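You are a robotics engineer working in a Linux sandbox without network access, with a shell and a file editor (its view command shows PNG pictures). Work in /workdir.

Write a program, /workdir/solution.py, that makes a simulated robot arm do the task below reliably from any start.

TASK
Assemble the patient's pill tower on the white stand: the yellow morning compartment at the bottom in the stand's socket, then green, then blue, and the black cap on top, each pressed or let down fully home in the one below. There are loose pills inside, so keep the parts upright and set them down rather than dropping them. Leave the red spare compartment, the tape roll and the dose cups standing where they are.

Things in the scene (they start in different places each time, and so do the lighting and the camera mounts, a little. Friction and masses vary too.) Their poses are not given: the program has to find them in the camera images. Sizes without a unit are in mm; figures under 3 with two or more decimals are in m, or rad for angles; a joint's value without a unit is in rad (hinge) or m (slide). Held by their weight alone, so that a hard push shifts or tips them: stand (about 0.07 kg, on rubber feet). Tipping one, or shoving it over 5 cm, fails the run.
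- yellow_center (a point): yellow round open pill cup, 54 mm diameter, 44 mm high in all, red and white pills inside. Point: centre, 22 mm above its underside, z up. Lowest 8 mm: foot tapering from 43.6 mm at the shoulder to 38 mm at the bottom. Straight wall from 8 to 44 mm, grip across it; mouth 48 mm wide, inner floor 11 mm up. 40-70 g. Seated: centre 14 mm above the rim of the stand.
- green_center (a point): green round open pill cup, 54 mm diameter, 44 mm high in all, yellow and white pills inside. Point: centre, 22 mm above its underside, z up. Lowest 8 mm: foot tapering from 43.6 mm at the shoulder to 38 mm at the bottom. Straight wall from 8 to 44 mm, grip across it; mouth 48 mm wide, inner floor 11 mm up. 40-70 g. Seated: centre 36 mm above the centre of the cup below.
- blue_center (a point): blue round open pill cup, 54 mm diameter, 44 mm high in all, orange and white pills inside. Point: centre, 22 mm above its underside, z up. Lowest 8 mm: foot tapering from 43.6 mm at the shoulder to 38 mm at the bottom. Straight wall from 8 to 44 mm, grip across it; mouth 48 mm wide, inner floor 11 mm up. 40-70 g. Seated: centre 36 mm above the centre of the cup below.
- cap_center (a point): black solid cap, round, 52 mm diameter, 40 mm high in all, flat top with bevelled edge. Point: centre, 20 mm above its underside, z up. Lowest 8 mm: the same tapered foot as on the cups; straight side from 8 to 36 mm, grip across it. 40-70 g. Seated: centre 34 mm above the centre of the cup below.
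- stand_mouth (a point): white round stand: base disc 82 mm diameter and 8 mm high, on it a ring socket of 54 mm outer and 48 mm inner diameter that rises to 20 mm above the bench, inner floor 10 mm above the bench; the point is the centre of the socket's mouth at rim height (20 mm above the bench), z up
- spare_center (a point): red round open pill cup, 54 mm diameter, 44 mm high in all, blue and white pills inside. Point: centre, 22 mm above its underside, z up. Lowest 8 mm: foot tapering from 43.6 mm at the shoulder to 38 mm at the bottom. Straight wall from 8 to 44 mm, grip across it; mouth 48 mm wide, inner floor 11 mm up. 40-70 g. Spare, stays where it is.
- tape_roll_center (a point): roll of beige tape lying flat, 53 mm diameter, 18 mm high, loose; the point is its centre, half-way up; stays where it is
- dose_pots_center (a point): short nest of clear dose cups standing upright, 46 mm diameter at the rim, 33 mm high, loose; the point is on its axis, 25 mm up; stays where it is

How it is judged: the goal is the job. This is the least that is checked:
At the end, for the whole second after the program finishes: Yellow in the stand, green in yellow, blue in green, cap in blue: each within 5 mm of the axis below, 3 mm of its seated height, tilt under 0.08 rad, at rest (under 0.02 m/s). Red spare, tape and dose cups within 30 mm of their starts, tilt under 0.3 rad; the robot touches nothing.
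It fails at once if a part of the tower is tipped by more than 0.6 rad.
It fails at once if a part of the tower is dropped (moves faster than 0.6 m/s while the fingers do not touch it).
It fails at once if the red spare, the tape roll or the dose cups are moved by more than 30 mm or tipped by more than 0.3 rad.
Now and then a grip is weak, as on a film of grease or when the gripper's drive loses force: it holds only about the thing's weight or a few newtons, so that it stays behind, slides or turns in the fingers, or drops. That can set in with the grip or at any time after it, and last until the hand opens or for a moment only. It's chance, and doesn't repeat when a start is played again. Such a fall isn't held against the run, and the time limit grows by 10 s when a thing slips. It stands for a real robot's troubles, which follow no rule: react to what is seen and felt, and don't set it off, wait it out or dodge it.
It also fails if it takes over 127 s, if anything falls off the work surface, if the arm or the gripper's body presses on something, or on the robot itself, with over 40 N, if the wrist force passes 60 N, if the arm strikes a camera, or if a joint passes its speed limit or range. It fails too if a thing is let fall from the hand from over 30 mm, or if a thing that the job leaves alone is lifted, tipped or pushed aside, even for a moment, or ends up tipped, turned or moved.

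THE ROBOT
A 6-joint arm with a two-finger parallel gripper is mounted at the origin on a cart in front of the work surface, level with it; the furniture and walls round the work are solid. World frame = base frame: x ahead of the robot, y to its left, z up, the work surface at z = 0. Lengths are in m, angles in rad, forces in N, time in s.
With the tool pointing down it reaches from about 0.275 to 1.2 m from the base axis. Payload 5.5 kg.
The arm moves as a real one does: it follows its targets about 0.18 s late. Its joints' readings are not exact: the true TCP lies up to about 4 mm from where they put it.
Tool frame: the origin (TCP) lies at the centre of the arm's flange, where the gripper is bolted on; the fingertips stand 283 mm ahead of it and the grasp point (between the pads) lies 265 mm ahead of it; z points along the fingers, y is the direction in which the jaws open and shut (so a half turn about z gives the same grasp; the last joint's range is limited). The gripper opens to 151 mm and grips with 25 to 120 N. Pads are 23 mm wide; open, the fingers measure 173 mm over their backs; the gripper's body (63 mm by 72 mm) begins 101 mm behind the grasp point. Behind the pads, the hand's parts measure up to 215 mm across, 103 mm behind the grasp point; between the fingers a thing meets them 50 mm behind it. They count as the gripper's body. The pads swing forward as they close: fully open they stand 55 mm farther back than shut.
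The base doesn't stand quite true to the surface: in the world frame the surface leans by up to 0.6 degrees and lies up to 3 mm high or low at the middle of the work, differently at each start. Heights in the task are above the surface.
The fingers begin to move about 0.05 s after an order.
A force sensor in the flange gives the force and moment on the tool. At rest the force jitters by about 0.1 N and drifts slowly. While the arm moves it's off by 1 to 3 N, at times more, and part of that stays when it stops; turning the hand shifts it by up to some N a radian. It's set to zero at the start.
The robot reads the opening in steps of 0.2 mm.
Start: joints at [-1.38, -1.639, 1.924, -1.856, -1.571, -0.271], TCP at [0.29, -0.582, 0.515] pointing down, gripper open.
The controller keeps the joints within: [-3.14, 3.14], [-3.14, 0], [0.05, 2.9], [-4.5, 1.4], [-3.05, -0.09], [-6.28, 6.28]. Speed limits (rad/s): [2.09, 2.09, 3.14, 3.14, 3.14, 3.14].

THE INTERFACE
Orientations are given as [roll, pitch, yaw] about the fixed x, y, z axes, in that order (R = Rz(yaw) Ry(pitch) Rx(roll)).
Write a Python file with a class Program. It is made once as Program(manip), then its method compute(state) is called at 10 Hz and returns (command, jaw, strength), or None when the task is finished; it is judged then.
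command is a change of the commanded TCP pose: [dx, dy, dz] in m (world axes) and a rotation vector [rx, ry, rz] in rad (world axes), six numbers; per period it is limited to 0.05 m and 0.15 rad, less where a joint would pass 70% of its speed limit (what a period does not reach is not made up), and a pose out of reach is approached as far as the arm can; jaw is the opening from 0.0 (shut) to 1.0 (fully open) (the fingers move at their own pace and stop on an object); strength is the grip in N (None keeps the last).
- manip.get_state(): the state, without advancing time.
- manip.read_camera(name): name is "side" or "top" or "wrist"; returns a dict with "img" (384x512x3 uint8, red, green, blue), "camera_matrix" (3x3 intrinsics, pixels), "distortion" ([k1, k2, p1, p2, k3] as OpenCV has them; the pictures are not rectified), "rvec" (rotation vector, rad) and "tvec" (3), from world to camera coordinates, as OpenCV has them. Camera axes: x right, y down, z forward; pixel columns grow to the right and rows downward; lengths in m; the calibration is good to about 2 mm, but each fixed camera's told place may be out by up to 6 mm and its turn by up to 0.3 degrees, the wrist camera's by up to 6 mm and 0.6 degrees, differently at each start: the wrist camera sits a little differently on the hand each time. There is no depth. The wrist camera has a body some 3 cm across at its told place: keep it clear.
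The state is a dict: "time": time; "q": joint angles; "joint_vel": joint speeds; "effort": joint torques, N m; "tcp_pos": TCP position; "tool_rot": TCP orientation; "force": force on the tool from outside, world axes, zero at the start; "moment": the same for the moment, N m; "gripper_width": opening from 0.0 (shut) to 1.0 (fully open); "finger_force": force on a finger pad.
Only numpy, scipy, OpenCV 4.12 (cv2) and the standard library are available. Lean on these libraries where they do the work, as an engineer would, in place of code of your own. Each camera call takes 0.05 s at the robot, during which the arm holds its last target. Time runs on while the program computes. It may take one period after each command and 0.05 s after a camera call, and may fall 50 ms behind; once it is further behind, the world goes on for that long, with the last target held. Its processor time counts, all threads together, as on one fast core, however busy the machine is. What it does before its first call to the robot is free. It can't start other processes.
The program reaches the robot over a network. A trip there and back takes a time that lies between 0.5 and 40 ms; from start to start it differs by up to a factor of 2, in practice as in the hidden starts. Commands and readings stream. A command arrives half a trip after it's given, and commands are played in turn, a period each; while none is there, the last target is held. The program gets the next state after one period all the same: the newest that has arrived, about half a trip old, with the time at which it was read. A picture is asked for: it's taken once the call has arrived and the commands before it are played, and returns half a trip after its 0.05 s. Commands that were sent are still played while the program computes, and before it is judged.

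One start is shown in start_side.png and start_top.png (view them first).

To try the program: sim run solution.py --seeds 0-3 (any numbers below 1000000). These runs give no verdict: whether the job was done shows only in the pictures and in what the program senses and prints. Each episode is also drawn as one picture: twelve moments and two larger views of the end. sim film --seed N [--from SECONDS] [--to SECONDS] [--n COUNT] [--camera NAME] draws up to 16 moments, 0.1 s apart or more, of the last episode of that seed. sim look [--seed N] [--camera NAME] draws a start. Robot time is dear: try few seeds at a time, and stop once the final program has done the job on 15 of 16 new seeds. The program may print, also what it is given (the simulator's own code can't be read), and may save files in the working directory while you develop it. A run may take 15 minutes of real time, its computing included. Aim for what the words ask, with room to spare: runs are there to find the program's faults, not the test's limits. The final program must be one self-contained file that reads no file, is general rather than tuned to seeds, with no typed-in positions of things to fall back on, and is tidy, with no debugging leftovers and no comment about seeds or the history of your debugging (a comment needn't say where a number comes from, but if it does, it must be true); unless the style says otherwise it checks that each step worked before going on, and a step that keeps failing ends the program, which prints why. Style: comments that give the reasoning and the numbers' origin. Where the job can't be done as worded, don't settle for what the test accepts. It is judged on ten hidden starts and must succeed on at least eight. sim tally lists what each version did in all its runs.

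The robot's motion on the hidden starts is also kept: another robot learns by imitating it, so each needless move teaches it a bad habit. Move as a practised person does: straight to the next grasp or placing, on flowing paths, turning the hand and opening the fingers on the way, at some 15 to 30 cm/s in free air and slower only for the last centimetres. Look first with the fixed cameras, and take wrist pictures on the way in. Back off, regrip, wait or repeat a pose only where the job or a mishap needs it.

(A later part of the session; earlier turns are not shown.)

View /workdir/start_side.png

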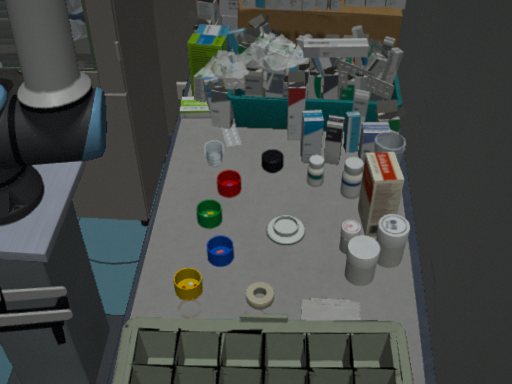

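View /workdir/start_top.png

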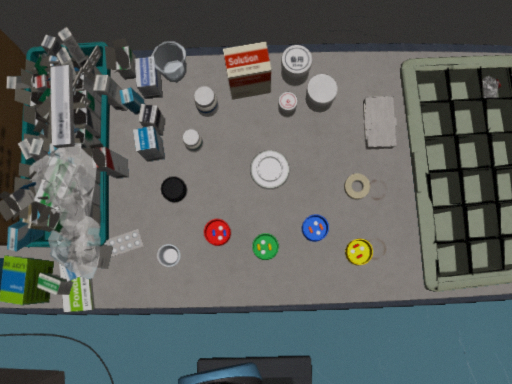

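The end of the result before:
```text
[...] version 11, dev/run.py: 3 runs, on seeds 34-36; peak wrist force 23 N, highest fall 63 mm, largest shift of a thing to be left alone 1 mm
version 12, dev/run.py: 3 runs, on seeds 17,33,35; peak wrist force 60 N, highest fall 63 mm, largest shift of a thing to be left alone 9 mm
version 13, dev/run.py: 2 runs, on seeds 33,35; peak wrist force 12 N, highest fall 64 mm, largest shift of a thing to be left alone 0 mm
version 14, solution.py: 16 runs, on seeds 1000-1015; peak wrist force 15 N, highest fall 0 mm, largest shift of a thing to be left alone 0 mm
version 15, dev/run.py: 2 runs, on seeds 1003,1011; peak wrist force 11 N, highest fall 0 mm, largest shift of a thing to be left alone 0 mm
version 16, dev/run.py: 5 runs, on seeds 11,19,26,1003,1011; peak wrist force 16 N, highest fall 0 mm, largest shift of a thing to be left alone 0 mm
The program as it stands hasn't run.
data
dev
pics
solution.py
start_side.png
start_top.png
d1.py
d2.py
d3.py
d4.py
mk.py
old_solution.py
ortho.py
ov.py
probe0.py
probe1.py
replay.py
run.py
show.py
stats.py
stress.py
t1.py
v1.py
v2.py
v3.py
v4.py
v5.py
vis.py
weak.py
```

```bash
cd /workdir && sim run solution.py --seeds 2000-2007 2>&1 | tail -60
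```

```bash
cd /workdir && sed -n 325,645p solution.py
```

```text
seed 2000: ran (23.82 s, 0.31 s of it while the program computed)
  peaks (forces smoothed over 0.04 s; joint_speed as a share of its limit): {'wrist_N': 9.57, 'joint_speed': 0.25}
  printed:
    The tower is complete.
seed 2001: ran (25.31 s, 0.12 s of it while the program computed)
  peaks (forces smoothed over 0.04 s; joint_speed as a share of its limit): {'wrist_N': 10.85, 'joint_speed': 0.27}
  printed:
    The tower is complete.
seed 2002: ran (23.97 s, 0.12 s of it while the program computed)
  peaks (forces smoothed over 0.04 s; joint_speed as a share of its limit): {'wrist_N': 11.31, 'joint_speed': 0.27}
  printed:
    The tower is complete.
seed 2003: ran (24.85 s, 0.12 s of it while the program computed)
  peaks (forces smoothed over 0.04 s; joint_speed as a share of its limit): {'wrist_N': 10.79, 'joint_speed': 0.26}
  printed:
    The tower is complete.
seed 2004: ran (25.97 s, 0.11 s of it while the program computed)
  peaks (forces smoothed over 0.04 s; joint_speed as a share of its limit): {'wrist_N': 11.69, 'joint_speed': 0.27}
  printed:
    The tower is complete.
seed 2005: ran (23.6 s, 0.09 s of it while the program computed)
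  peaks (forces smoothed over 0.04 s; joint_speed as a share of its limit): {'wrist_N': 11.37, 'joint_speed': 0.23}
  printed:
    The tower is complete.
seed 2006: ran (24.52 s, 0.11 s of it while the program computed)
  peaks (forces smoothed over 0.04 s; joint_speed as a share of its limit): {'wrist_N': 13.58, 'joint_speed': 0.27}
  printed:
    The tower is complete.
seed 2007: ran (24.57 s, 0.12 s of it while the program computed)
  peaks (forces smoothed over 0.04 s; joint_speed as a share of its limit): {'wrist_N': 11.78, 'joint_speed': 0.29}
  printed:
    The tower is complete.
seed 2000 drawn, picture: /workdir/pics/film_92_2000.png
seed 2001 drawn, picture: /workdir/pics/film_92_2001.png
seed 2002 drawn, picture: /workdir/pics/film_92_2002.png
seed 2003 drawn, picture: /workdir/pics/film_92_2003.png
seed 2004 drawn, picture: /workdir/pics/film_92_2004.png
seed 2005 drawn, picture: /workdir/pics/film_92_2005.png
seed 2006 drawn, picture: /workdir/pics/film_92_2006.png
seed 2007 drawn, picture: /workdir/pics/film_92_2007.png
8 run
```

```text
        whole = cv2.contourArea(view.hull(part.circles(Pose(centre, UP, None), 16)))
        if 0.3 < m["m00"] / whole < 2.0 and 0.275 < flat(centre) < 1.2:
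            yield centre


def locate(top, side, part):
    """A part standing on the bench: the match in the top view that both views support best."""
    best, best_score = None, 0.9
    middle = part.rings[:2, 1].mean()
    for centre in blobs(top, part, middle):
        guess = Pose(centre - middle * UP, UP, spread(8 * MM, 1 * MM))
        pose = fit(top, part, guess, reaches=(4, 2))
        if pose.support > 0.5:
            # The two cameras' told poses can disagree by 2 cm here.
            second = fit(side, part, replace(pose, cov=spread(15 * MM, 1 * MM)), reaches=(12, 4, 2))
            if pose.support + second.support > best_score:
                best, best_score = pose, pose.support + second.support
    if best is None:
        raise Failure(f"the fixed cameras do not find the {part.name}")
    return Pose(best.pos * [1, 1, 0], UP, spread(8 * MM, 4 * MM))


def search(view, part, bench, rims):
    """The best fit of a lost part near where it last was: in any attitude on the bench, or
    upright or leaning at the height of one of the rims. None if there is no good one."""
    leaning = [unit(UP + 0.5 * side) for side in AROUND]
    trials = [*[(z, [UP]) for z in (bench, *rims)], (bench, [-UP, *AROUND]),
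              *[(z, leaning) for z in (bench + FOOT, rims[0])]]
    best, best_score = None, 0.7
    for floor, axes in trials:
        centres = sorted(blobs(view, part, floor + part.height / 2), key=lambda c: flat(c - part.pose.pos))
        for centre, axis in product([c for c in centres[:3] if flat(c - part.pose.pos) < 0.35], axes):
            guess = Pose(centre - part.height / 2 * axis, axis, spread(15 * MM, 8 * MM))
            pose = fit(view, part, guess, lean=0.2, reaches=(14, 10, 6, 3, 3))
            # Upside down, a part has the outline of an upright one 8 mm lower: the bench decides.
            above = part.circles(pose)[..., 2].min() - bench
            wrong = abs(above) if tilt(pose.axis) > np.pi - TOPPLED else -above
            score = pose.support - 0.04 * max(wrong / MM - 3, 0) - 0.04 * tilt(pose.axis)
            if pose.edges >= 55 and score > best_score:
                best, best_score = pose, score
        if best_score > 0.92:
            break
    return best


def bystanders(top, parts):
    """Points of all that stands out from the bench and is not a part of the tower. One picture
    gives no heights, so all are taken to be as tall as a cup."""
    stand = parts[0]
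    around = stand.pose.pos + 1.3 * (stand.circles(stand.pose) - stand.pose.pos)
    u, v = top.project(around)[0].astype(int).T
    bench = np.median(top.img[v, u], axis=0)
    ratio = cv2.blur(top.img, (2, 2)) / bench
    mask = ((np.abs(ratio.mean(-1) - 1) > 0.2) | (np.ptp(ratio, axis=-1) > 0.15)).astype(np.uint8)
    mask = cv2.morphologyEx(mask, cv2.MORPH_OPEN, np.ones((2, 2)))
    _, labels, stats, _ = cv2.connectedComponentsWithStats(mask)
    solid = stats[:, cv2.CC_STAT_AREA] >= 40        # stains on the bench leave only specks
    v, u = np.nonzero((mask * solid[labels])[::2, ::2])
    points = top.at_height(2 * np.c_[u, v], TALLEST / 2) + TALLEST / 2 * UP
    for part in parts:
        points = points[flat(points - part.pose.pos) > part.rings[0, 0] + 10 * MM]
    return points


def finger_offset(view, width):
    """Where the wrist camera sees the fingertips, less where they are, in the hand's frame.

    This is the error of the camera's mount at the depth that matters. None if they don't show."""
    tips, outward = [], []
    for side in (-1, 1):
        tips += [(x * MM, side * width / 2, tip_reach(width)) for x in np.linspace(-7, 8, 12)]
        tips += [(PAD_HALF, side * (width / 2 + y * MM), tip_reach(width)) for y in range(5, 10)]
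        outward += [(0, -side, 0)] * 12 + [(1, 0, 0)] * 5
    shift = np.zeros(3)
    for reach in (18, 6, 3):
        uv, jac = view.project(view.hand_pos + view.hand_rot.apply(tips + shift))
        jac = jac @ view.hand_rot.as_matrix()
        normals = unit(np.einsum("nij,nj->ni", jac, outward))
        steps, inner, _, change = edge_profiles(view, uv, normals, reach)
        brightening = change.mean(-1)
        offset, found = strongest(brightening, (inner.max(-1) < 75) & (brightening > 10), steps)
        if found.sum() < 20:
            return None
        A, b = np.einsum("ni,nij->nj", normals, jac)[found] * MM, offset[found] + EDGE_BIAS
        result = least_squares(lambda x: A @ x - b, np.zeros(3), loss="cauchy", f_scale=0.7)
        shift += result.x * MM
    good = np.sum(np.abs(result.fun) < 1.2) >= 27 and np.linalg.norm(shift) < 11 * MM
    return shift if good else None


def hand_solids(width):
    """Corners of rough convex covers of the fingers and their links, in the hand's frame.
    The links' sizes were chosen to cover them in the wrist pictures."""
    def section(half_x, y0, y1, z):
        return [(x, y, z) for x in (-half_x, half_x) for y in (y0, y1)]
    y, tip = width / 2, tip_reach(width)
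    finger = section(PAD_HALF, y, y + FINGER, tip) + section(PAD_HALF, y, y + 14 * MM, tip - 45 * MM)
    link = (section(15 * MM, y + 7 * MM, y + 44 * MM, tip - 42 * MM)
            + section(20 * MM, 7 * MM, 55 * MM, -115 * MM))
    return [np.array(solid) * [1, side, 1] for solid in (finger, link) for side in (-1, 1)]


# ---------------------------------------------------------------------------------- motion

def rounded(points, legs):
    """A path through the points, 1 mm apart, each corner cut by a parabola with the given legs."""
    pieces, t = [points[0]], np.linspace(0, 1, 200)[:, None]
    for before, corner, after, (lead, tail) in zip(points, points[1:], points[2:], legs):
        a, b = corner + capped(before - corner, lead), corner + capped(after - corner, tail)
        pieces.append((1 - t) ** 2 * a + 2 * t * (1 - t) * corner + t ** 2 * b)
    dense = np.vstack([*pieces, points[-1]])
    run = np.r_[0, np.cumsum(np.linalg.norm(np.diff(dense, axis=0), axis=1))]
    even = np.linspace(0, run[-1], max(int(run[-1] / MM), 8))
    return np.column_stack([np.interp(even, run, column) for column in dense.T])


def arch(start, end, top, rise, fall, lead, tail, approach=UP):
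    """Straight up by `rise`, over at height `top`, and straight down against `approach` for the
    last `fall`. The two bends take `lead` and `tail` of the way across."""
    first = np.r_[start[:2], max(top, start[2])]
    second = end + (top - end[2]) / approach[2] * approach
    squeeze = min(1.0, flat(second - first) / (lead + tail))
    return rounded([start, first, second, end],
                   [(max(first[2] - start[2] - rise, 0), lead * squeeze),
                    (tail * squeeze, max(np.linalg.norm(second - end) - fall, 0))])


def timing(path, limits):
    """Times along a path from rest, within a speed limit for each point and within ACCEL."""
    ds = max(np.linalg.norm(np.diff(path, axis=0), axis=1).mean(), 1e-6)
    s = np.arange(len(path)) * ds
    bend = np.linalg.norm(np.gradient(np.gradient(path, ds, axis=0), ds, axis=0), axis=1)
    v2 = np.minimum(limits ** 2, ACCEL / (bend + 0.1))
    v2[0] = 0.0
    gain = 2 * ACCEL * s
    v2 = np.minimum.accumulate(v2 - gain) + gain
    v = np.sqrt(np.maximum(np.minimum.accumulate((v2 + gain)[::-1])[::-1] - gain, 0))
    return np.r_[0, np.cumsum(2 * ds / (v[1:] + v[:-1]))]


class Program:
    def __init__(self, manip):
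        self.manip = manip
        self.state, self.velocity = None, np.zeros(3)
        self.parts = make_parts()
        self.tower = self.parts[:1]
        self.held = None        # pose of the gripped part in the hand's frame
        self.opening = OPENING
        self.sinking = False    # the last command was downward
        self.forces = []
        self.mount_error = None
        self.pictured = -np.inf
        self.script = self.assemble()

    def compute(self, state):
        if self.state and state["time"] > self.state["time"]:
            self.velocity = (state["tcp_pos"] - self.state["tcp_pos"]) / (state["time"] - self.state["time"])
        self.state = state
        self.forces.append(state["force"][2])
        try:
            return next(self.script, None)
        except Failure as why:
            print(f"Stopped: {why}.")
            return None

    # What is sensed.

    @property
    def width(self):
        return self.state["gripper_width"] * STROKE

    def hand(self):
        rot = Rotation.from_euler("xyz", self.state["tool_rot"])
        return self.state["tcp_pos"] + rot.apply(GRASP_POINT), rot

    def pushed_up(self):
        """The sensor's offset changes as the arm moves, so the last second serves as its zero."""
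        return self.forces[-1] - np.median(self.forces[-10:])

    def bumped(self):
        return self.sinking and self.pushed_up() > BUMP

    def picture_due(self, interval=0.3):
        """Each picture holds the arm up for 0.05 s, so they are spaced out."""
        return self.state["time"] - self.pictured > interval

    def wrist_view(self, view=None):
        """A wrist picture with the hand's pose at that moment, the mount's error taken out."""
        view = view or View(self.manip.read_camera("wrist"))
        self.pictured = self.state["time"]
        view.hand_rot = Rotation.from_matrix(view.R.T) * self.mount_rot.inv()
        view.hand_pos = view.eye - view.hand_rot.apply(self.mount_pos)
        if self.mount_error is None and self.held is None:
            self.mount_error = finger_offset(view, self.width)
        if self.mount_error is not None:
            view.eye = view.eye - view.hand_rot.apply(self.mount_error)
        for solid in hand_solids(self.width):
            view.hide(view.hand_pos + view.hand_rot.apply(solid))
        return view

    def measure(self, view, part, lean=0.01):
        """Refine a resting part's pose with a wrist picture. True if it was seen."""
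        # The arm's error changes as it moves, so earlier sightings count for less.
        moved = 0.0 if part.seen_from is None else np.linalg.norm(view.eye - part.seen_from)
        doubt = spread(0.3 * MM + 0.01 * moved, 0.1 * MM + 0.003 * moved)
        guess = replace(part.pose, cov=part.pose.cov + doubt)
        pose = fit(view, part, guess, lean)
        # Less of the outline will do if it is just where it was expected.
        if pose.support < (0.4 if np.linalg.norm(pose.pos - guess.pos) < 2 * MM else 0.6):
            # It may have been nudged.
            guess = replace(guess, cov=guess.cov + spread(8 * MM, 1 * MM))
            starts = [guess.pos, *(guess.pos + 15 * MM * side for side in AROUND)]
            pose = max((fit(view, part, replace(guess, pos=start), lean) for start in starts),
                       key=lambda found: found.edges)
            if pose.support < 0.7 or pose.edges < 30:
                return False
        # Blur can shift the picture along the hand's motion, so that direction counts for less.
        blur = BLUR ** 2 * np.outer(self.velocity, self.velocity)
        gain = guess.cov @ np.linalg.inv(guess.cov + blur)
        part.pose = replace(pose, pos=guess.pos + gain @ (pose.pos - guess.pos), cov=pose.cov + gain @ blur)
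        part.seen_from = view.eye
        return True

    def measure_held(self, view, part):
        """Update the part's pose in the fingers and hide it in the view. True if it was seen.

        It is looked for where it was, and only then slid down, turned or shifted on the pads."""
        rot, best = view.hand_rot, None
        for shifted, turned, slid in product((0, -14 * MM, 14 * MM), (0, 0.35, -0.35), (0, 12 * MM, 24 * MM)):
            turn = rot * Rotation.from_rotvec([0, turned, 0])
            guess = Pose(view.hand_pos + turn.apply(self.held.pos + [shifted, 0, 0]) - slid * UP,
                         turn.apply(self.held.axis), spread(3 * MM, 5 * MM))
            pose = fit(view, part, guess, part.lean_doubt * (3 if turned else 1))
            if best is None or pose.support > best.support + 0.05:
                best = pose
            if best.support > 0.72:
                break
        seen = best.support > 0.55
        if seen:
            self.held = replace(best, pos=rot.inv().apply(best.pos - view.hand_pos),
                                axis=rot.inv().apply(best.axis))
        view.hide(part.circles(self.held_in_world(view.hand_pos, rot), 24))
        return seen

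    def held_in_world(self, pos, rot):
        return Pose(pos + rot.apply(self.held.pos), rot.apply(self.held.axis), spread(2 * MM, 2 * MM))

    def seat(self):
        """Where the underside of the next part belongs."""
        below = self.tower[-1]
        return below.pose.pos + below.seat * below.pose.axis

    def tower_top(self):
        return self.seat()[2] + FOOT

    def too_high(self, pose):
        """A foot that has caught on the rim stands 8 mm too high."""
        return pose.pos[2] - self.seat()[2] > self.seat_doubt() + 2.5 * MM

    def seated(self, pose):
        """A foot that is home has 2.2 mm of play; one that is not stands high, or leans."""
        off = pose.pos - self.seat()
        return flat(off) < 4 * MM and off[2] > -5 * MM and not self.too_high(pose) and tilt(pose.axis) < 0.07

    def seat_doubt(self):
        """The stand's height comes from the bench's, a cup's from its own size in the picture."""
        return 3 * MM if len(self.tower) == 1 else 1.5 * MM

    # Moving. The generators yield one command per period.

    def command(self, pos, rot):
        shift = (pos - rot.apply(GRASP_POINT)) - (self.pos - self.rot.apply(GRASP_POINT))
        turn = (rot * self.rot.inv()).as_rotvec()
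        self.sinking = pos[2] < self.pos[2] - 0.1 * MM
        self.pos, self.rot = pos, rot
        return np.r_[shift, turn], self.opening / STROKE, GRIP

    def wait(self, periods, until=lambda: False):
        for _ in range(periods):
            if until():
                return
            yield self.command(self.pos, self.rot)

    def caught_up(self, within):
        return np.linalg.norm(self.hand()[0] - self.pos) < within

    def follow(self, path, goal, watch=lambda: False, rise=0.0, gate=0.0, sure=lambda: True,
               end_speed=0.03, braking=5.0):
        """Move along a path whose end drifts to goal() as the pictures refine it.

        The hand turns between the first `rise` and the last `gate` metres, and enters these only
        when it is lined up and sure(). Near the end the speed is `end_speed` plus `braking` times
        the way left. watch() runs every period and ends the move by returning True. The result
        is False if the move had to be given up at the gate."""
        last = max(len(path) - 1 - int(gate / MM), 4)
        first = min(int(rise / MM), last - 3)
        limits = np.minimum(SPEED, end_speed + braking * MM * np.arange(len(path))[::-1])
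        turning = (goal()[1] * self.rot.inv()).magnitude()      # at 0.8 rad/s on average, at most
        limits[first:last] = np.minimum(limits[first:last], 0.8 * (last - first) * MM / (turning + 1e-6))
        times = timing(path, limits)
        clock, turned, drift, lined_up, held_up = 0.0, 0.0, np.zeros(3), False, 0
        while (clock < times[-1] or not lined_up) and not watch():
            pos, rot = goal()
            drift += capped(0.7 * (pos - path[-1] - drift), 6 * MM)
            # A part that has slid down in the fingers needs its headroom back at once.
            drift[2] += np.clip((pos - path[-1] - drift)[2], 0, 15 * MM)
            lined_up = np.linalg.norm(pos - path[-1] - drift) < 1.5 * MM
            if gate and clock <= times[last] < clock + DT and not (lined_up and sure()):
                clock, held_up = times[last], held_up + 1
                if held_up > 15:
                    return False
            else:
                clock += DT
            u = np.interp(clock, times[[first, last]], [0, 1])
            eased = u * u * (3 - 2 * u)
            share = (eased - turned) / (1 - turned) if turned < 0.999 else 0.7
            turn = capped(share * (rot * self.rot.inv()).as_rotvec(), 0.13)
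            turned = eased
            here = np.array([np.interp(clock, times, column) for column in path.T])
            yield self.command(here + drift, Rotation.from_rotvec(turn) * self.rot)
        return True
```

```bash
cd /workdir && sim run solution.py --seeds 2008-2015 2>&1 | tail -60
```

View /workdir/pics/film_92_2000.png

```text
seed 2008: ran (26.21 s, 0.1 s of it while the program computed)
  peaks (forces smoothed over 0.04 s; joint_speed as a share of its limit): {'wrist_N': 12.09, 'joint_speed': 0.28}
  printed:
    9.2 s, green: it slipped out of the fingers.
    The tower is complete.
seed 2009: ran (25.02 s, 0.1 s of it while the program computed)
  peaks (forces smoothed over 0.04 s; joint_speed as a share of its limit): {'wrist_N': 12.2, 'joint_speed': 0.33}
  printed:
    The tower is complete.
seed 2010: ran (25.08 s, 0.12 s of it while the program computed)
  peaks (forces smoothed over 0.04 s; joint_speed as a share of its limit): {'wrist_N': 9.85, 'joint_speed': 0.28}
  printed:
    The tower is complete.
seed 2011: ran (25.32 s, 0.12 s of it while the program computed)
  peaks (forces smoothed over 0.04 s; joint_speed as a share of its limit): {'wrist_N': 12.8, 'joint_speed': 0.29}
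  printed:
    The tower is complete.
seed 2012: ran (23.33 s, 0.08 s of it while the program computed)
  peaks (forces smoothed over 0.04 s; joint_speed as a share of its limit): {'wrist_N': 11.25, 'joint_speed': 0.24}
  printed:
    The tower is complete.
seed 2013: ran (27.03 s, 0.1 s of it while the program computed)
  peaks (forces smoothed over 0.04 s; joint_speed as a share of its limit): {'wrist_N': 11.28, 'joint_speed': 0.27}
  printed:
    9.9 s, green: it slipped out of the fingers.
    The tower is complete.
seed 2014: ran (23.57 s, 0.09 s of it while the program computed)
  peaks (forces smoothed over 0.04 s; joint_speed as a share of its limit): {'wrist_N': 9.89, 'joint_speed': 0.25}
  printed:
    The tower is complete.
seed 2015: ran (24.75 s, 0.12 s of it while the program computed)
  peaks (forces smoothed over 0.04 s; joint_speed as a share of its limit): {'wrist_N': 12.98, 'joint_speed': 0.29}
  printed:
    The tower is complete.
seed 2008 drawn, picture: /workdir/pics/film_100_2008.png
seed 2009 drawn, picture: /workdir/pics/film_100_2009.png
seed 2010 drawn, picture: /workdir/pics/film_100_2010.png
seed 2011 drawn, picture: /workdir/pics/film_100_2011.png
seed 2012 drawn, picture: /workdir/pics/film_100_2012.png
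seed 2013 drawn, picture: /workdir/pics/film_100_2013.png
seed 2014 drawn, picture: /workdir/pics/film_100_2014.png
seed 2015 drawn, picture: /workdir/pics/film_100_2015.png
8 run
```

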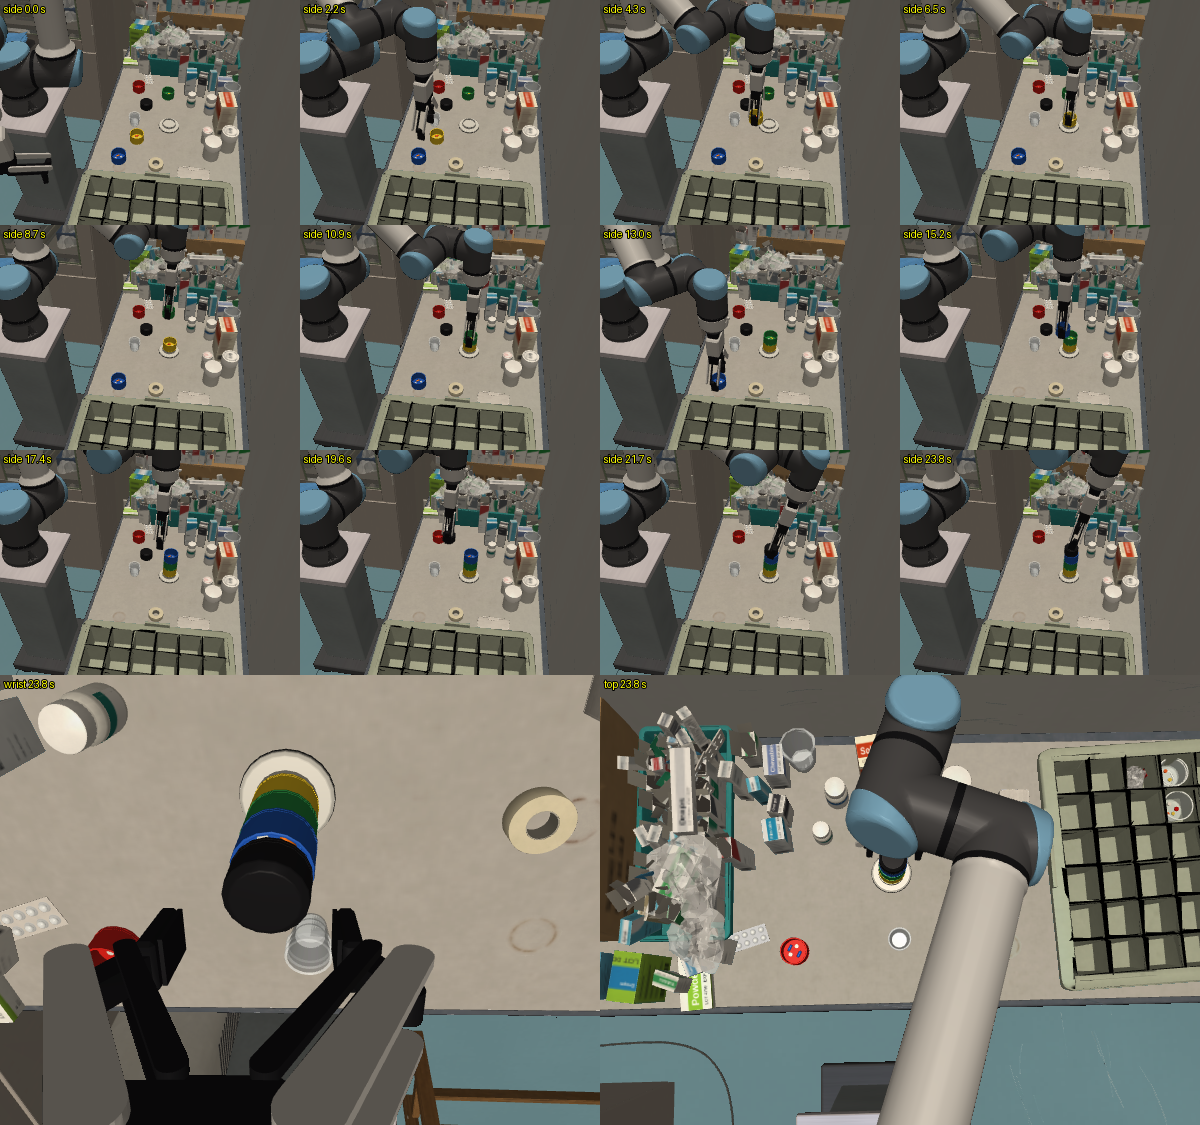

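```bash
cd /workdir && sim film --seed 2000 --from 18.5 --to 23.8 --n 16 --camera wrist; sim film --seed 2000 --from 23.0 --to 23.8 --n 2 --camera side; python3 -c "
import cv2,glob,numpy as np
ims=[]
for s in range(2000,2016):
    f=sorted(glob.glob(f'pics/film_*_{s}.png'))[0]
    im=cv2.imread(f); print(f,im.shape)
    c=im[675+40:675+320,160:420].copy()
    c=cv2.resize(c,None,fx=1.4,fy=1.4,interpolation=cv2.INTER_CUBIC)
    cv2.putText(c,str(s),(5,20),0,0.7,(0,255,255),2)
    ims.append(c)
cv2.imwrite('pics/m.png',np.vstack([np.hstack(ims[i:i+4]) for i in range(0,16,4)]))
"; sim tally | tail -3
```

View /workdir/pics/m.png

```text
picture: /workdir/pics/part_5_2000.png
picture: /workdir/pics/part_6_2000.png
pics/film_92_2000.png (1125, 1200, 3)
pics/film_92_2001.png (1125, 1200, 3)
pics/film_92_2002.png (1125, 1200, 3)
pics/film_92_2003.png (1125, 1200, 3)
pics/film_92_2004.png (1125, 1200, 3)
pics/film_92_2005.png (1125, 1200, 3)
pics/film_92_2006.png (1125, 1200, 3)
pics/film_92_2007.png (1125, 1200, 3)
pics/film_100_2008.png (1125, 1200, 3)
pics/film_100_2009.png (1125, 1200, 3)
pics/film_100_2010.png (1125, 1200, 3)
pics/film_100_2011.png (1125, 1200, 3)
pics/film_100_2012.png (1125, 1200, 3)
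pics/film_100_2013.png (1125, 1200, 3)
pics/film_100_2014.png (1125, 1200, 3)
pics/film_100_2015.png (1125, 1200, 3)
version 15, dev/run.py: 2 runs, on seeds 1003,1011; peak wrist force 11 N, highest fall 0 mm, largest shift of a thing to be left alone 0 mm
version 16, dev/run.py: 5 runs, on seeds 11,19,26,1003,1011; peak wrist force 16 N, highest fall 0 mm, largest shift of a thing to be left alone 0 mm
version 17, solution.py as it stands: 16 runs, on seeds 2000-2015; peak wrist force 14 N, highest fall 0 mm, largest shift of a thing to be left alone 0 mm
```

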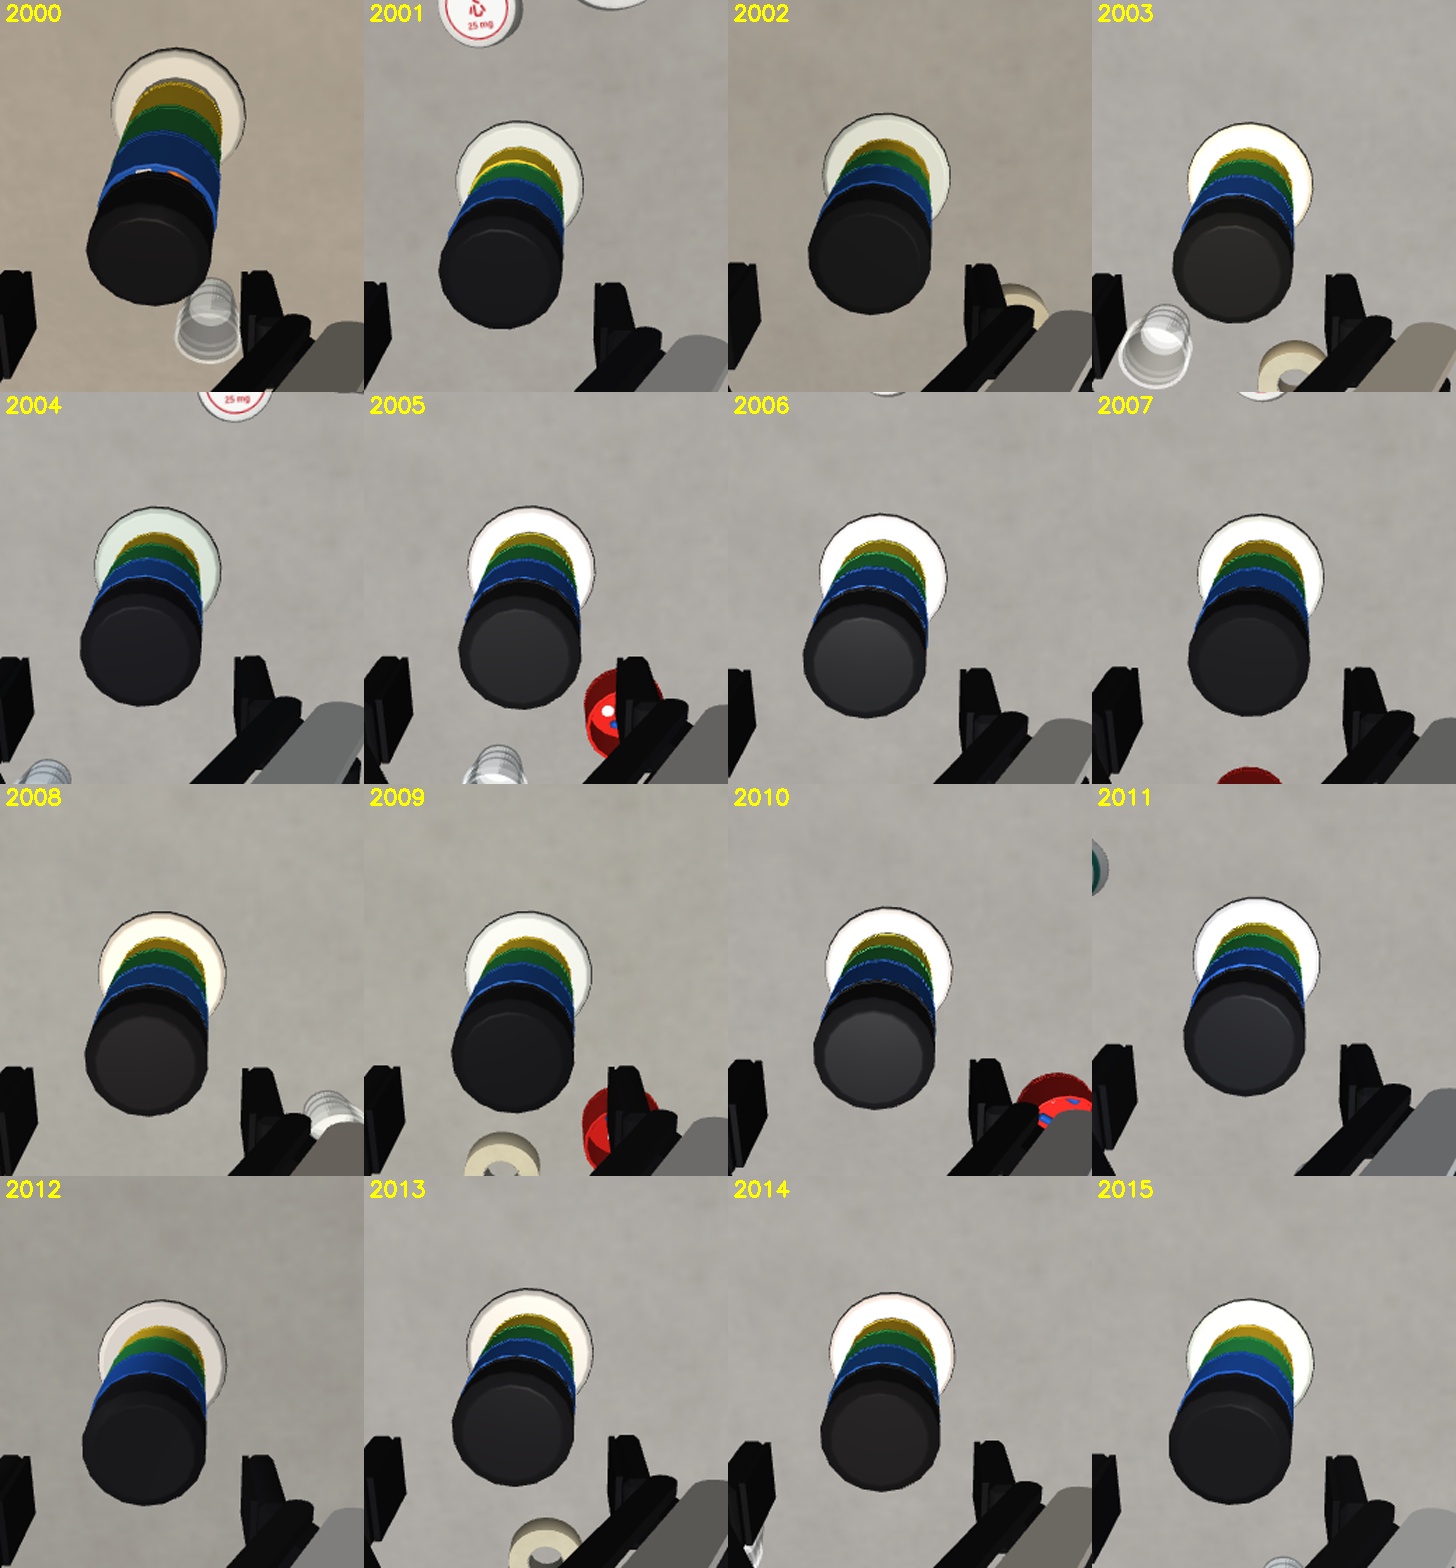

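View /workdir/pics/part_5_2000.png

View /workdir/pics/part_6_2000.png

```bash
cd /workdir && cat dev/mk.py dev/show.py dev/stats.py; ls -t data | head
```

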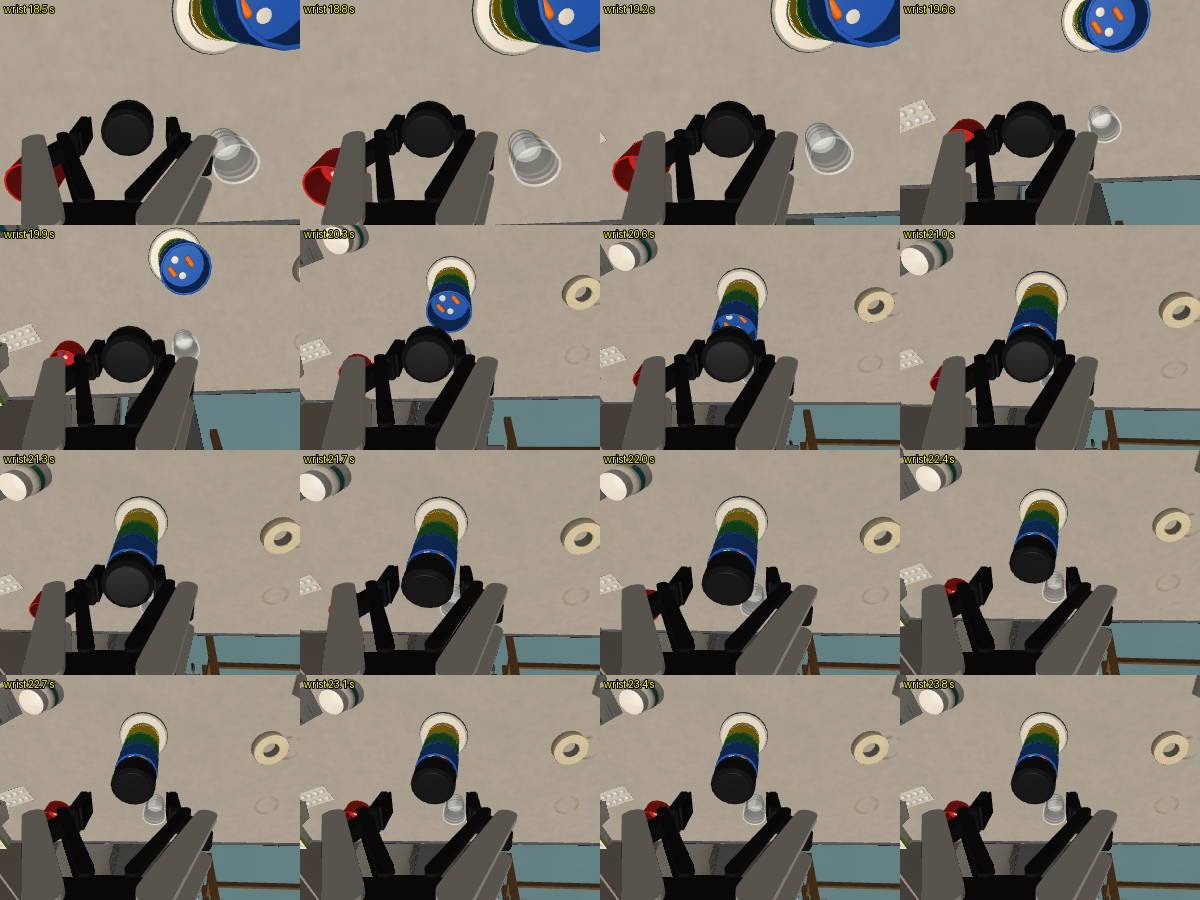

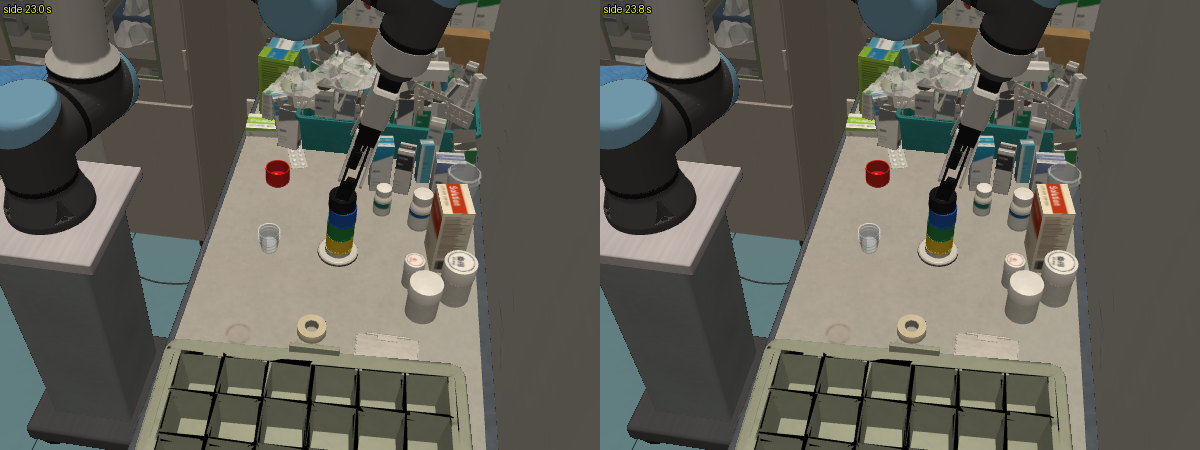

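```text
# builds dev/run.py: the solution plus logging
src=open('/workdir/solution.py').read()
import sys
src+='\nFAULT=%r\n'%(sys.argv[1] if len(sys.argv)>1 else '')
src+='''

_S=search
def search(v,p,*f):
    r=_S(v,p,*f); print('  search',int(v.K[0,0]),r and (np.round(r.pos*1e3),np.round(r.axis,2),round(r.support,2),r.edges)); return r
import pickle,time as _t,traceback
_P=Program
class _M:
    def __init__(s,m,o): s.m=m;s.o=o
    def read_camera(s,n):
        c=s.m.read_camera(n); s.o.pics.append((n,c,s.o.state)); return c
    def get_state(s): return s.m.get_state()
class Program(_P):
    def __init__(s,m):
        s.pics=[];s.fired=set();s.n=0;s.burst=0;s.log=[];s.ev=[];_P.__init__(s,_M(m,s))
    def e(s,*a): s.ev.append('%.2f '%s.state['time']+' '.join(str(np.round(x,1)) if isinstance(x,(np.ndarray,float)) else str(x) for x in a))
    def measure(s,v,part,*a,**k):
        r=_P.measure(s,v,part,*a,**k); s.e('meas',part.name,r,part.pose.pos*1e3,part.pose.axis[:2]*100,'%.2f'%part.pose.support,'hand',v.hand_pos*1e3,'pic',len(s.pics)-1); return r
    def measure_held(s,v,part):
        r=_P.measure_held(s,v,part); s.e('held',part.name,r,s.held.pos*1e3,s.held.axis[:2]*100,'%.2f'%s.held.support,'hand',v.hand_pos*1e3,'pic',len(s.pics)-1); return r
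    def seated(s,p):
        r=_P.seated(s,p); o=(p.pos-s.seat())*1e3; print('%.1f seated'%s.state['time'],r,np.round(o,1),'tilt %.3f'%tilt(p.axis)); return r
    def compute(s,st):
        t=_t.process_time()
        try: r=_P.compute(s,st)
        except Exception: traceback.print_exc(); print(traceback.format_exc()); r=None
        if FAULT and r is not None:
            k=len(s.tower); s.n=s.n+1 if s.held is not None else 0
            rng=np.random.default_rng(int(abs(s.pics[0][1]['tvec'][0])*1e7)+k)
            at={'stay':1,'drop':int(rng.integers(5,13)),'late':int(rng.integers(12,19))}[FAULT if FAULT!='mix' else rng.choice(['stay','drop','drop','late'])]
            if s.n==at and k not in s.fired: s.fired.add(k); s.burst=5 if at==1 else int(rng.integers(1,3)); print('%.1f inject'%st['time'],at,np.round(s.pos*1e3))
            if s.burst and s.held is not None: s.burst-=1; r=(r[0],56/151,r[2])
            else: s.burst=0
        s.log.append((st,s.pos.copy(),s.opening,_t.process_time()-t))
        if r is None:
            i=int(abs(s.pics[0][1]['tvec'][0])*1e7); print('id',i,'mount',None if s.mount_error is None else np.round(s.mount_error*1e3,1),'pics',len(s.pics))
            pickle.dump((s.log,s.pics,s.ev),open(f'/workdir/data/r_{i}.pk','wb'))
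        return r
'''
open('/workdir/dev/run.py','w').write(src)
import pickle,sys,numpy as np
np.set_printoptions(precision=1,suppress=True,linewidth=200)
log,pics,ev=pickle.load(open(f'data/r_{sys.argv[1]}.pk','rb'))
a,b=(float(x) for x in sys.argv[2:4]); mode=sys.argv[4] if len(sys.argv)>4 else 'es'
from scipy.spatial.transform import Rotation as R
rows=[(float(e.split()[0]),'      '+e) for e in ev] if 'e' in mode else []
prev=None
for st,p,o,t in log:
    h=st['tcp_pos']+R.from_euler('xyz',st['tool_rot']).apply([0,0,.265])
    v=0 if prev is None else np.linalg.norm(h-prev[0])/(st['time']-prev[1]); prev=h,st['time']
    if 's' in mode: rows.append((round(st['time'],2)-1e-4,'%.2f cmd %s act %s v %.0f o %.0f w %.1f ff %.0f F %s cpu %.0f'%(st['time'],p*1e3,h*1e3,v*1e3,o*1e3,st['gripper_width']*151,st['finger_force'],st['force'],t*1e3)))
for t,r in sorted(rows,key=lambda r:r[0]):
    if a<=t<=b: print(r)
import pickle,sys,glob,os,numpy as np
np.set_printoptions(precision=1,suppress=True,linewidth=200)
vec=lambda e,k=0:np.array(e.split('[')[k+1].split(']')[0].split(),float)
R={}
for f in sorted(glob.glob('data/r_*'),key=os.path.getmtime)[-int(sys.argv[1]):]:
    log,pics,ev=pickle.load(open(f,'rb'));last={};held={}
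    order=['stand','yellow','green','blue','cap'];done=set()
    for e in ev:
        w=e.split();n=w[2]
        if w[1]=='held': held[n]=vec(e)
        elif w[3]=='True':
            if n in held and n not in done and vec(e)[2]>6:
                done.add(n);b=order[order.index(n)-1];seat=last[b][0]+np.r_[last[b][1]/100,1]*(12 if b=='stand' else 36)
                t=float(w[0]);i=max(i for i,l in enumerate(log) if l[2]==0 and l[0]['time']<t)
                cz=log[i+1][0]['tcp_pos'][2]*1e3-265-held[n][2]
                slow=sum(1 for l in log[i-25:i+1] if l[0]['tcp_pos'][2]*1e3-265-held[n][2]<cz+3)
                R.setdefault(n,[]).append([*(vec(e)-seat),np.hypot(*vec(e,1)),cz-seat[2],slow,log[i+1][0]['force'][2]-log[i-4][0]['force'][2]])
            last[n]=(vec(e),vec(e,1))
print('dx dy dz tilt% contact-seat ticks_in_last_3mm F')
for n,v in R.items(): print(n,'mean',np.mean(v,0),'min',np.min(v,0),'max',np.max(v,0))
r_371336.pk
r_429385.pk
r_287624.pk
r_511620.pk
r_116815.pk
r_233163.pk
r_478332.pk
r_239526.pk
r_330083.pk
r_275518.pk
```

```bash
cd /workdir && python3 - <<'E'
import pickle,glob,os,numpy as np,time
from scipy.spatial.transform import Rotation as R
vec=lambda e,k=0:np.array(e.split('[')[k+1].split(']')[0].split(),float)
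for f in sorted(glob.glob('data/r_*'),key=os.path.getmtime):
    try: log,pics,ev=pickle.load(open(f,'rb'))
    except Exception as x: continue
    lean=max(np.arccos(np.clip(-R.from_euler('xyz',l[0]['tool_rot']).apply([0,0,1])[2],-1,1)) for l in log)
    h=[e for e in ev if e.split()[1]=='held' and e.split()[2]=='cap']
    if not h: continue
    sup=[float(e.split(']')[2].split()[0]) for e in h]; t=[np.hypot(*vec(e,1)) for e in h]
    print(f,time.strftime('%H:%M',time.localtime(os.path.getmtime(f))),'T %.0f'%log[-1][0]['time'],'lean %.2f'%lean,'cap support min %.2f med %.2f'%(min(sup),np.median(sup)),'tilt%% max %.0f'%max(t))
E
sim film --seed 2008 --from 7.5 --to 12 --n 12 --camera wrist; sim film --seed 2013 --from 8.2 --to 12.7 --n 12 --camera wrist
```

```text
data/r_337254.pk 07:42 T 26 lean 0.00 cap support min 0.83 med 0.88 tilt% max 2
data/r_283458.pk 07:42 T 25 lean 0.00 cap support min 0.88 med 0.93 tilt% max 2
data/r_223004.pk 07:42 T 25 lean 0.00 cap support min 0.92 med 0.96 tilt% max 1
data/r_326670.pk 07:42 T 27 lean 0.00 cap support min 0.92 med 0.97 tilt% max 2
data/r_563332.pk 07:44 T 23 lean 0.00 cap support min 0.99 med 1.00 tilt% max 2
data/r_276365.pk 07:44 T 23 lean 0.00 cap support min 0.97 med 0.99 tilt% max 1
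data/r_617343.pk 07:44 T 24 lean 0.00 cap support min 0.95 med 0.96 tilt% max 2
data/r_306733.pk 07:44 T 24 lean 0.00 cap support min 0.96 med 1.00 tilt% max 1
data/r_363256.pk 07:45 T 23 lean 0.00 cap support min 0.90 med 0.96 tilt% max 1
data/r_437464.pk 07:45 T 23 lean 0.00 cap support min 0.90 med 0.92 tilt% max 3
data/r_296900.pk 07:45 T 24 lean 0.00 cap support min 0.76 med 0.80 tilt% max 2
data/r_211789.pk 07:50 T 44 lean 0.81 cap support min 0.76 med 0.99 tilt% max 3
data/r_289052.pk 07:53 T 40 lean 0.58 cap support min 0.94 med 0.96 tilt% max 2
data/r_369787.pk 07:55 T 40 lean 0.58 cap support min 0.59 med 0.89 tilt% max 34
data/r_507385.pk 07:56 T 23 lean 0.00 cap support min 0.76 med 0.78 tilt% max 3
data/r_206518.pk 07:56 T 23 lean 0.00 cap support min 0.92 med 0.93 tilt% max 2
data/r_614059.pk 07:56 T 24 lean 0.00 cap support min 0.97 med 0.99 tilt% max 1
data/r_479045.pk 07:57 T 25 lean 0.00 cap support min 0.93 med 0.97 tilt% max 1
data/r_252424.pk 07:57 T 23 lean 0.00 cap support min 0.99 med 1.00 tilt% max 3
data/r_674235.pk 07:57 T 24 lean 0.00 cap support min 0.91 med 0.97 tilt% max 2
data/r_760482.pk 07:57 T 26 lean 0.00 cap support min 0.92 med 0.95 tilt% max 1
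data/r_701797.pk 07:58 T 24 lean 0.00 cap support min 0.96 med 0.97 tilt% max 2
data/r_433406.pk 07:58 T 23 lean 0.00 cap support min 0.91 med 0.96 tilt% max 2
data/r_393282.pk 07:58 T 23 lean 0.00 cap support min 0.91 med 0.94 tilt% max 2
data/r_487980.pk 08:00 T 42 lean 0.80 cap support min 0.95 med 0.99 tilt% max 1
data/r_199300.pk 08:00 T 34 lean 0.42 cap support min 0.91 med 0.93 tilt% max 1
data/r_379726.pk 08:01 T 37 lean 0.81 cap support min 0.95 med 0.97 tilt% max 1
data/r_590980.pk 08:01 T 63 lean 0.29 cap support min 0.97 med 0.98 tilt% max 1
data/r_479003.pk 08:04 T 43 lean 0.75 cap support min 0.88 med 0.97 tilt% max 27
data/r_275518.pk 08:06 T 38 lean 0.24 cap support min 0.97 med 0.99 tilt% max 1
data/r_330083.pk 08:06 T 37 lean 0.68 cap support min 0.85 med 0.89 tilt% max 3
data/r_478332.pk 08:09 T 40 lean 0.80 cap support min 0.91 med 0.95 tilt% max 2
data/r_233163.pk 08:09 T 43 lean 0.80 cap support min 0.94 med 0.96 tilt% max 2
data/r_116815.pk 08:17 T 23 lean 0.00 cap support min 0.86 med 0.93 tilt% max 3
data/r_511620.pk 08:17 T 24 lean 0.00 cap support min 0.91 med 0.92 tilt% max 2
data/r_287624.pk 08:17 T 23 lean 0.00 cap support min 0.86 med 0.90 tilt% max 2
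data/r_429385.pk 08:17 T 22 lean 0.00 cap support min 0.93 med 0.96 tilt% max 1
data/r_371336.pk 08:18 T 23 lean 0.00 cap support min 0.95 med 0.96 tilt% max 1
picture: /workdir/pics/part_7_2008.png
picture: /workdir/pics/part_8_2013.png
```

View /workdir/pics/part_7_2008.png

View /workdir/pics/part_8_2013.png

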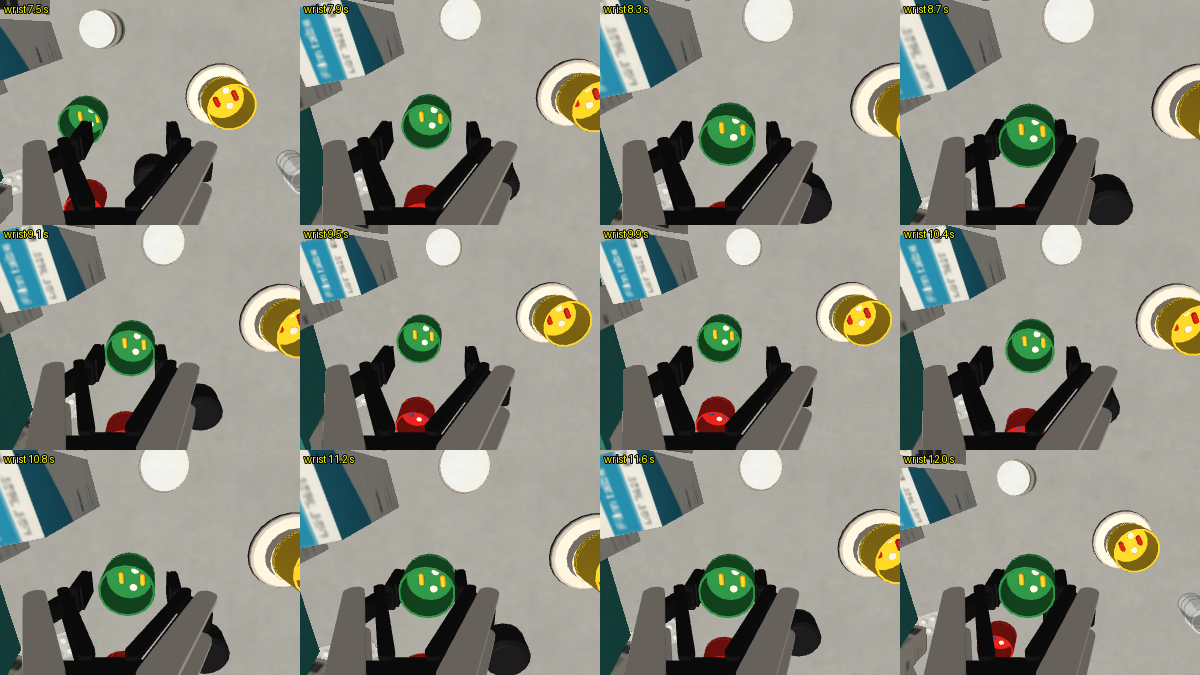

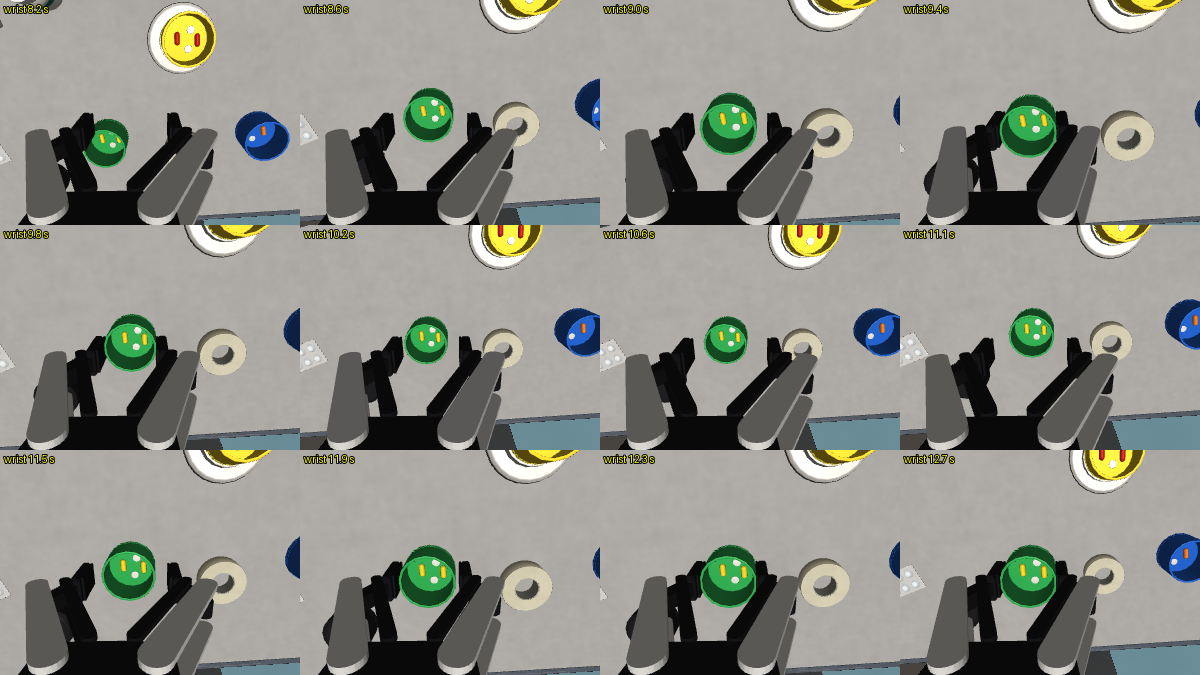

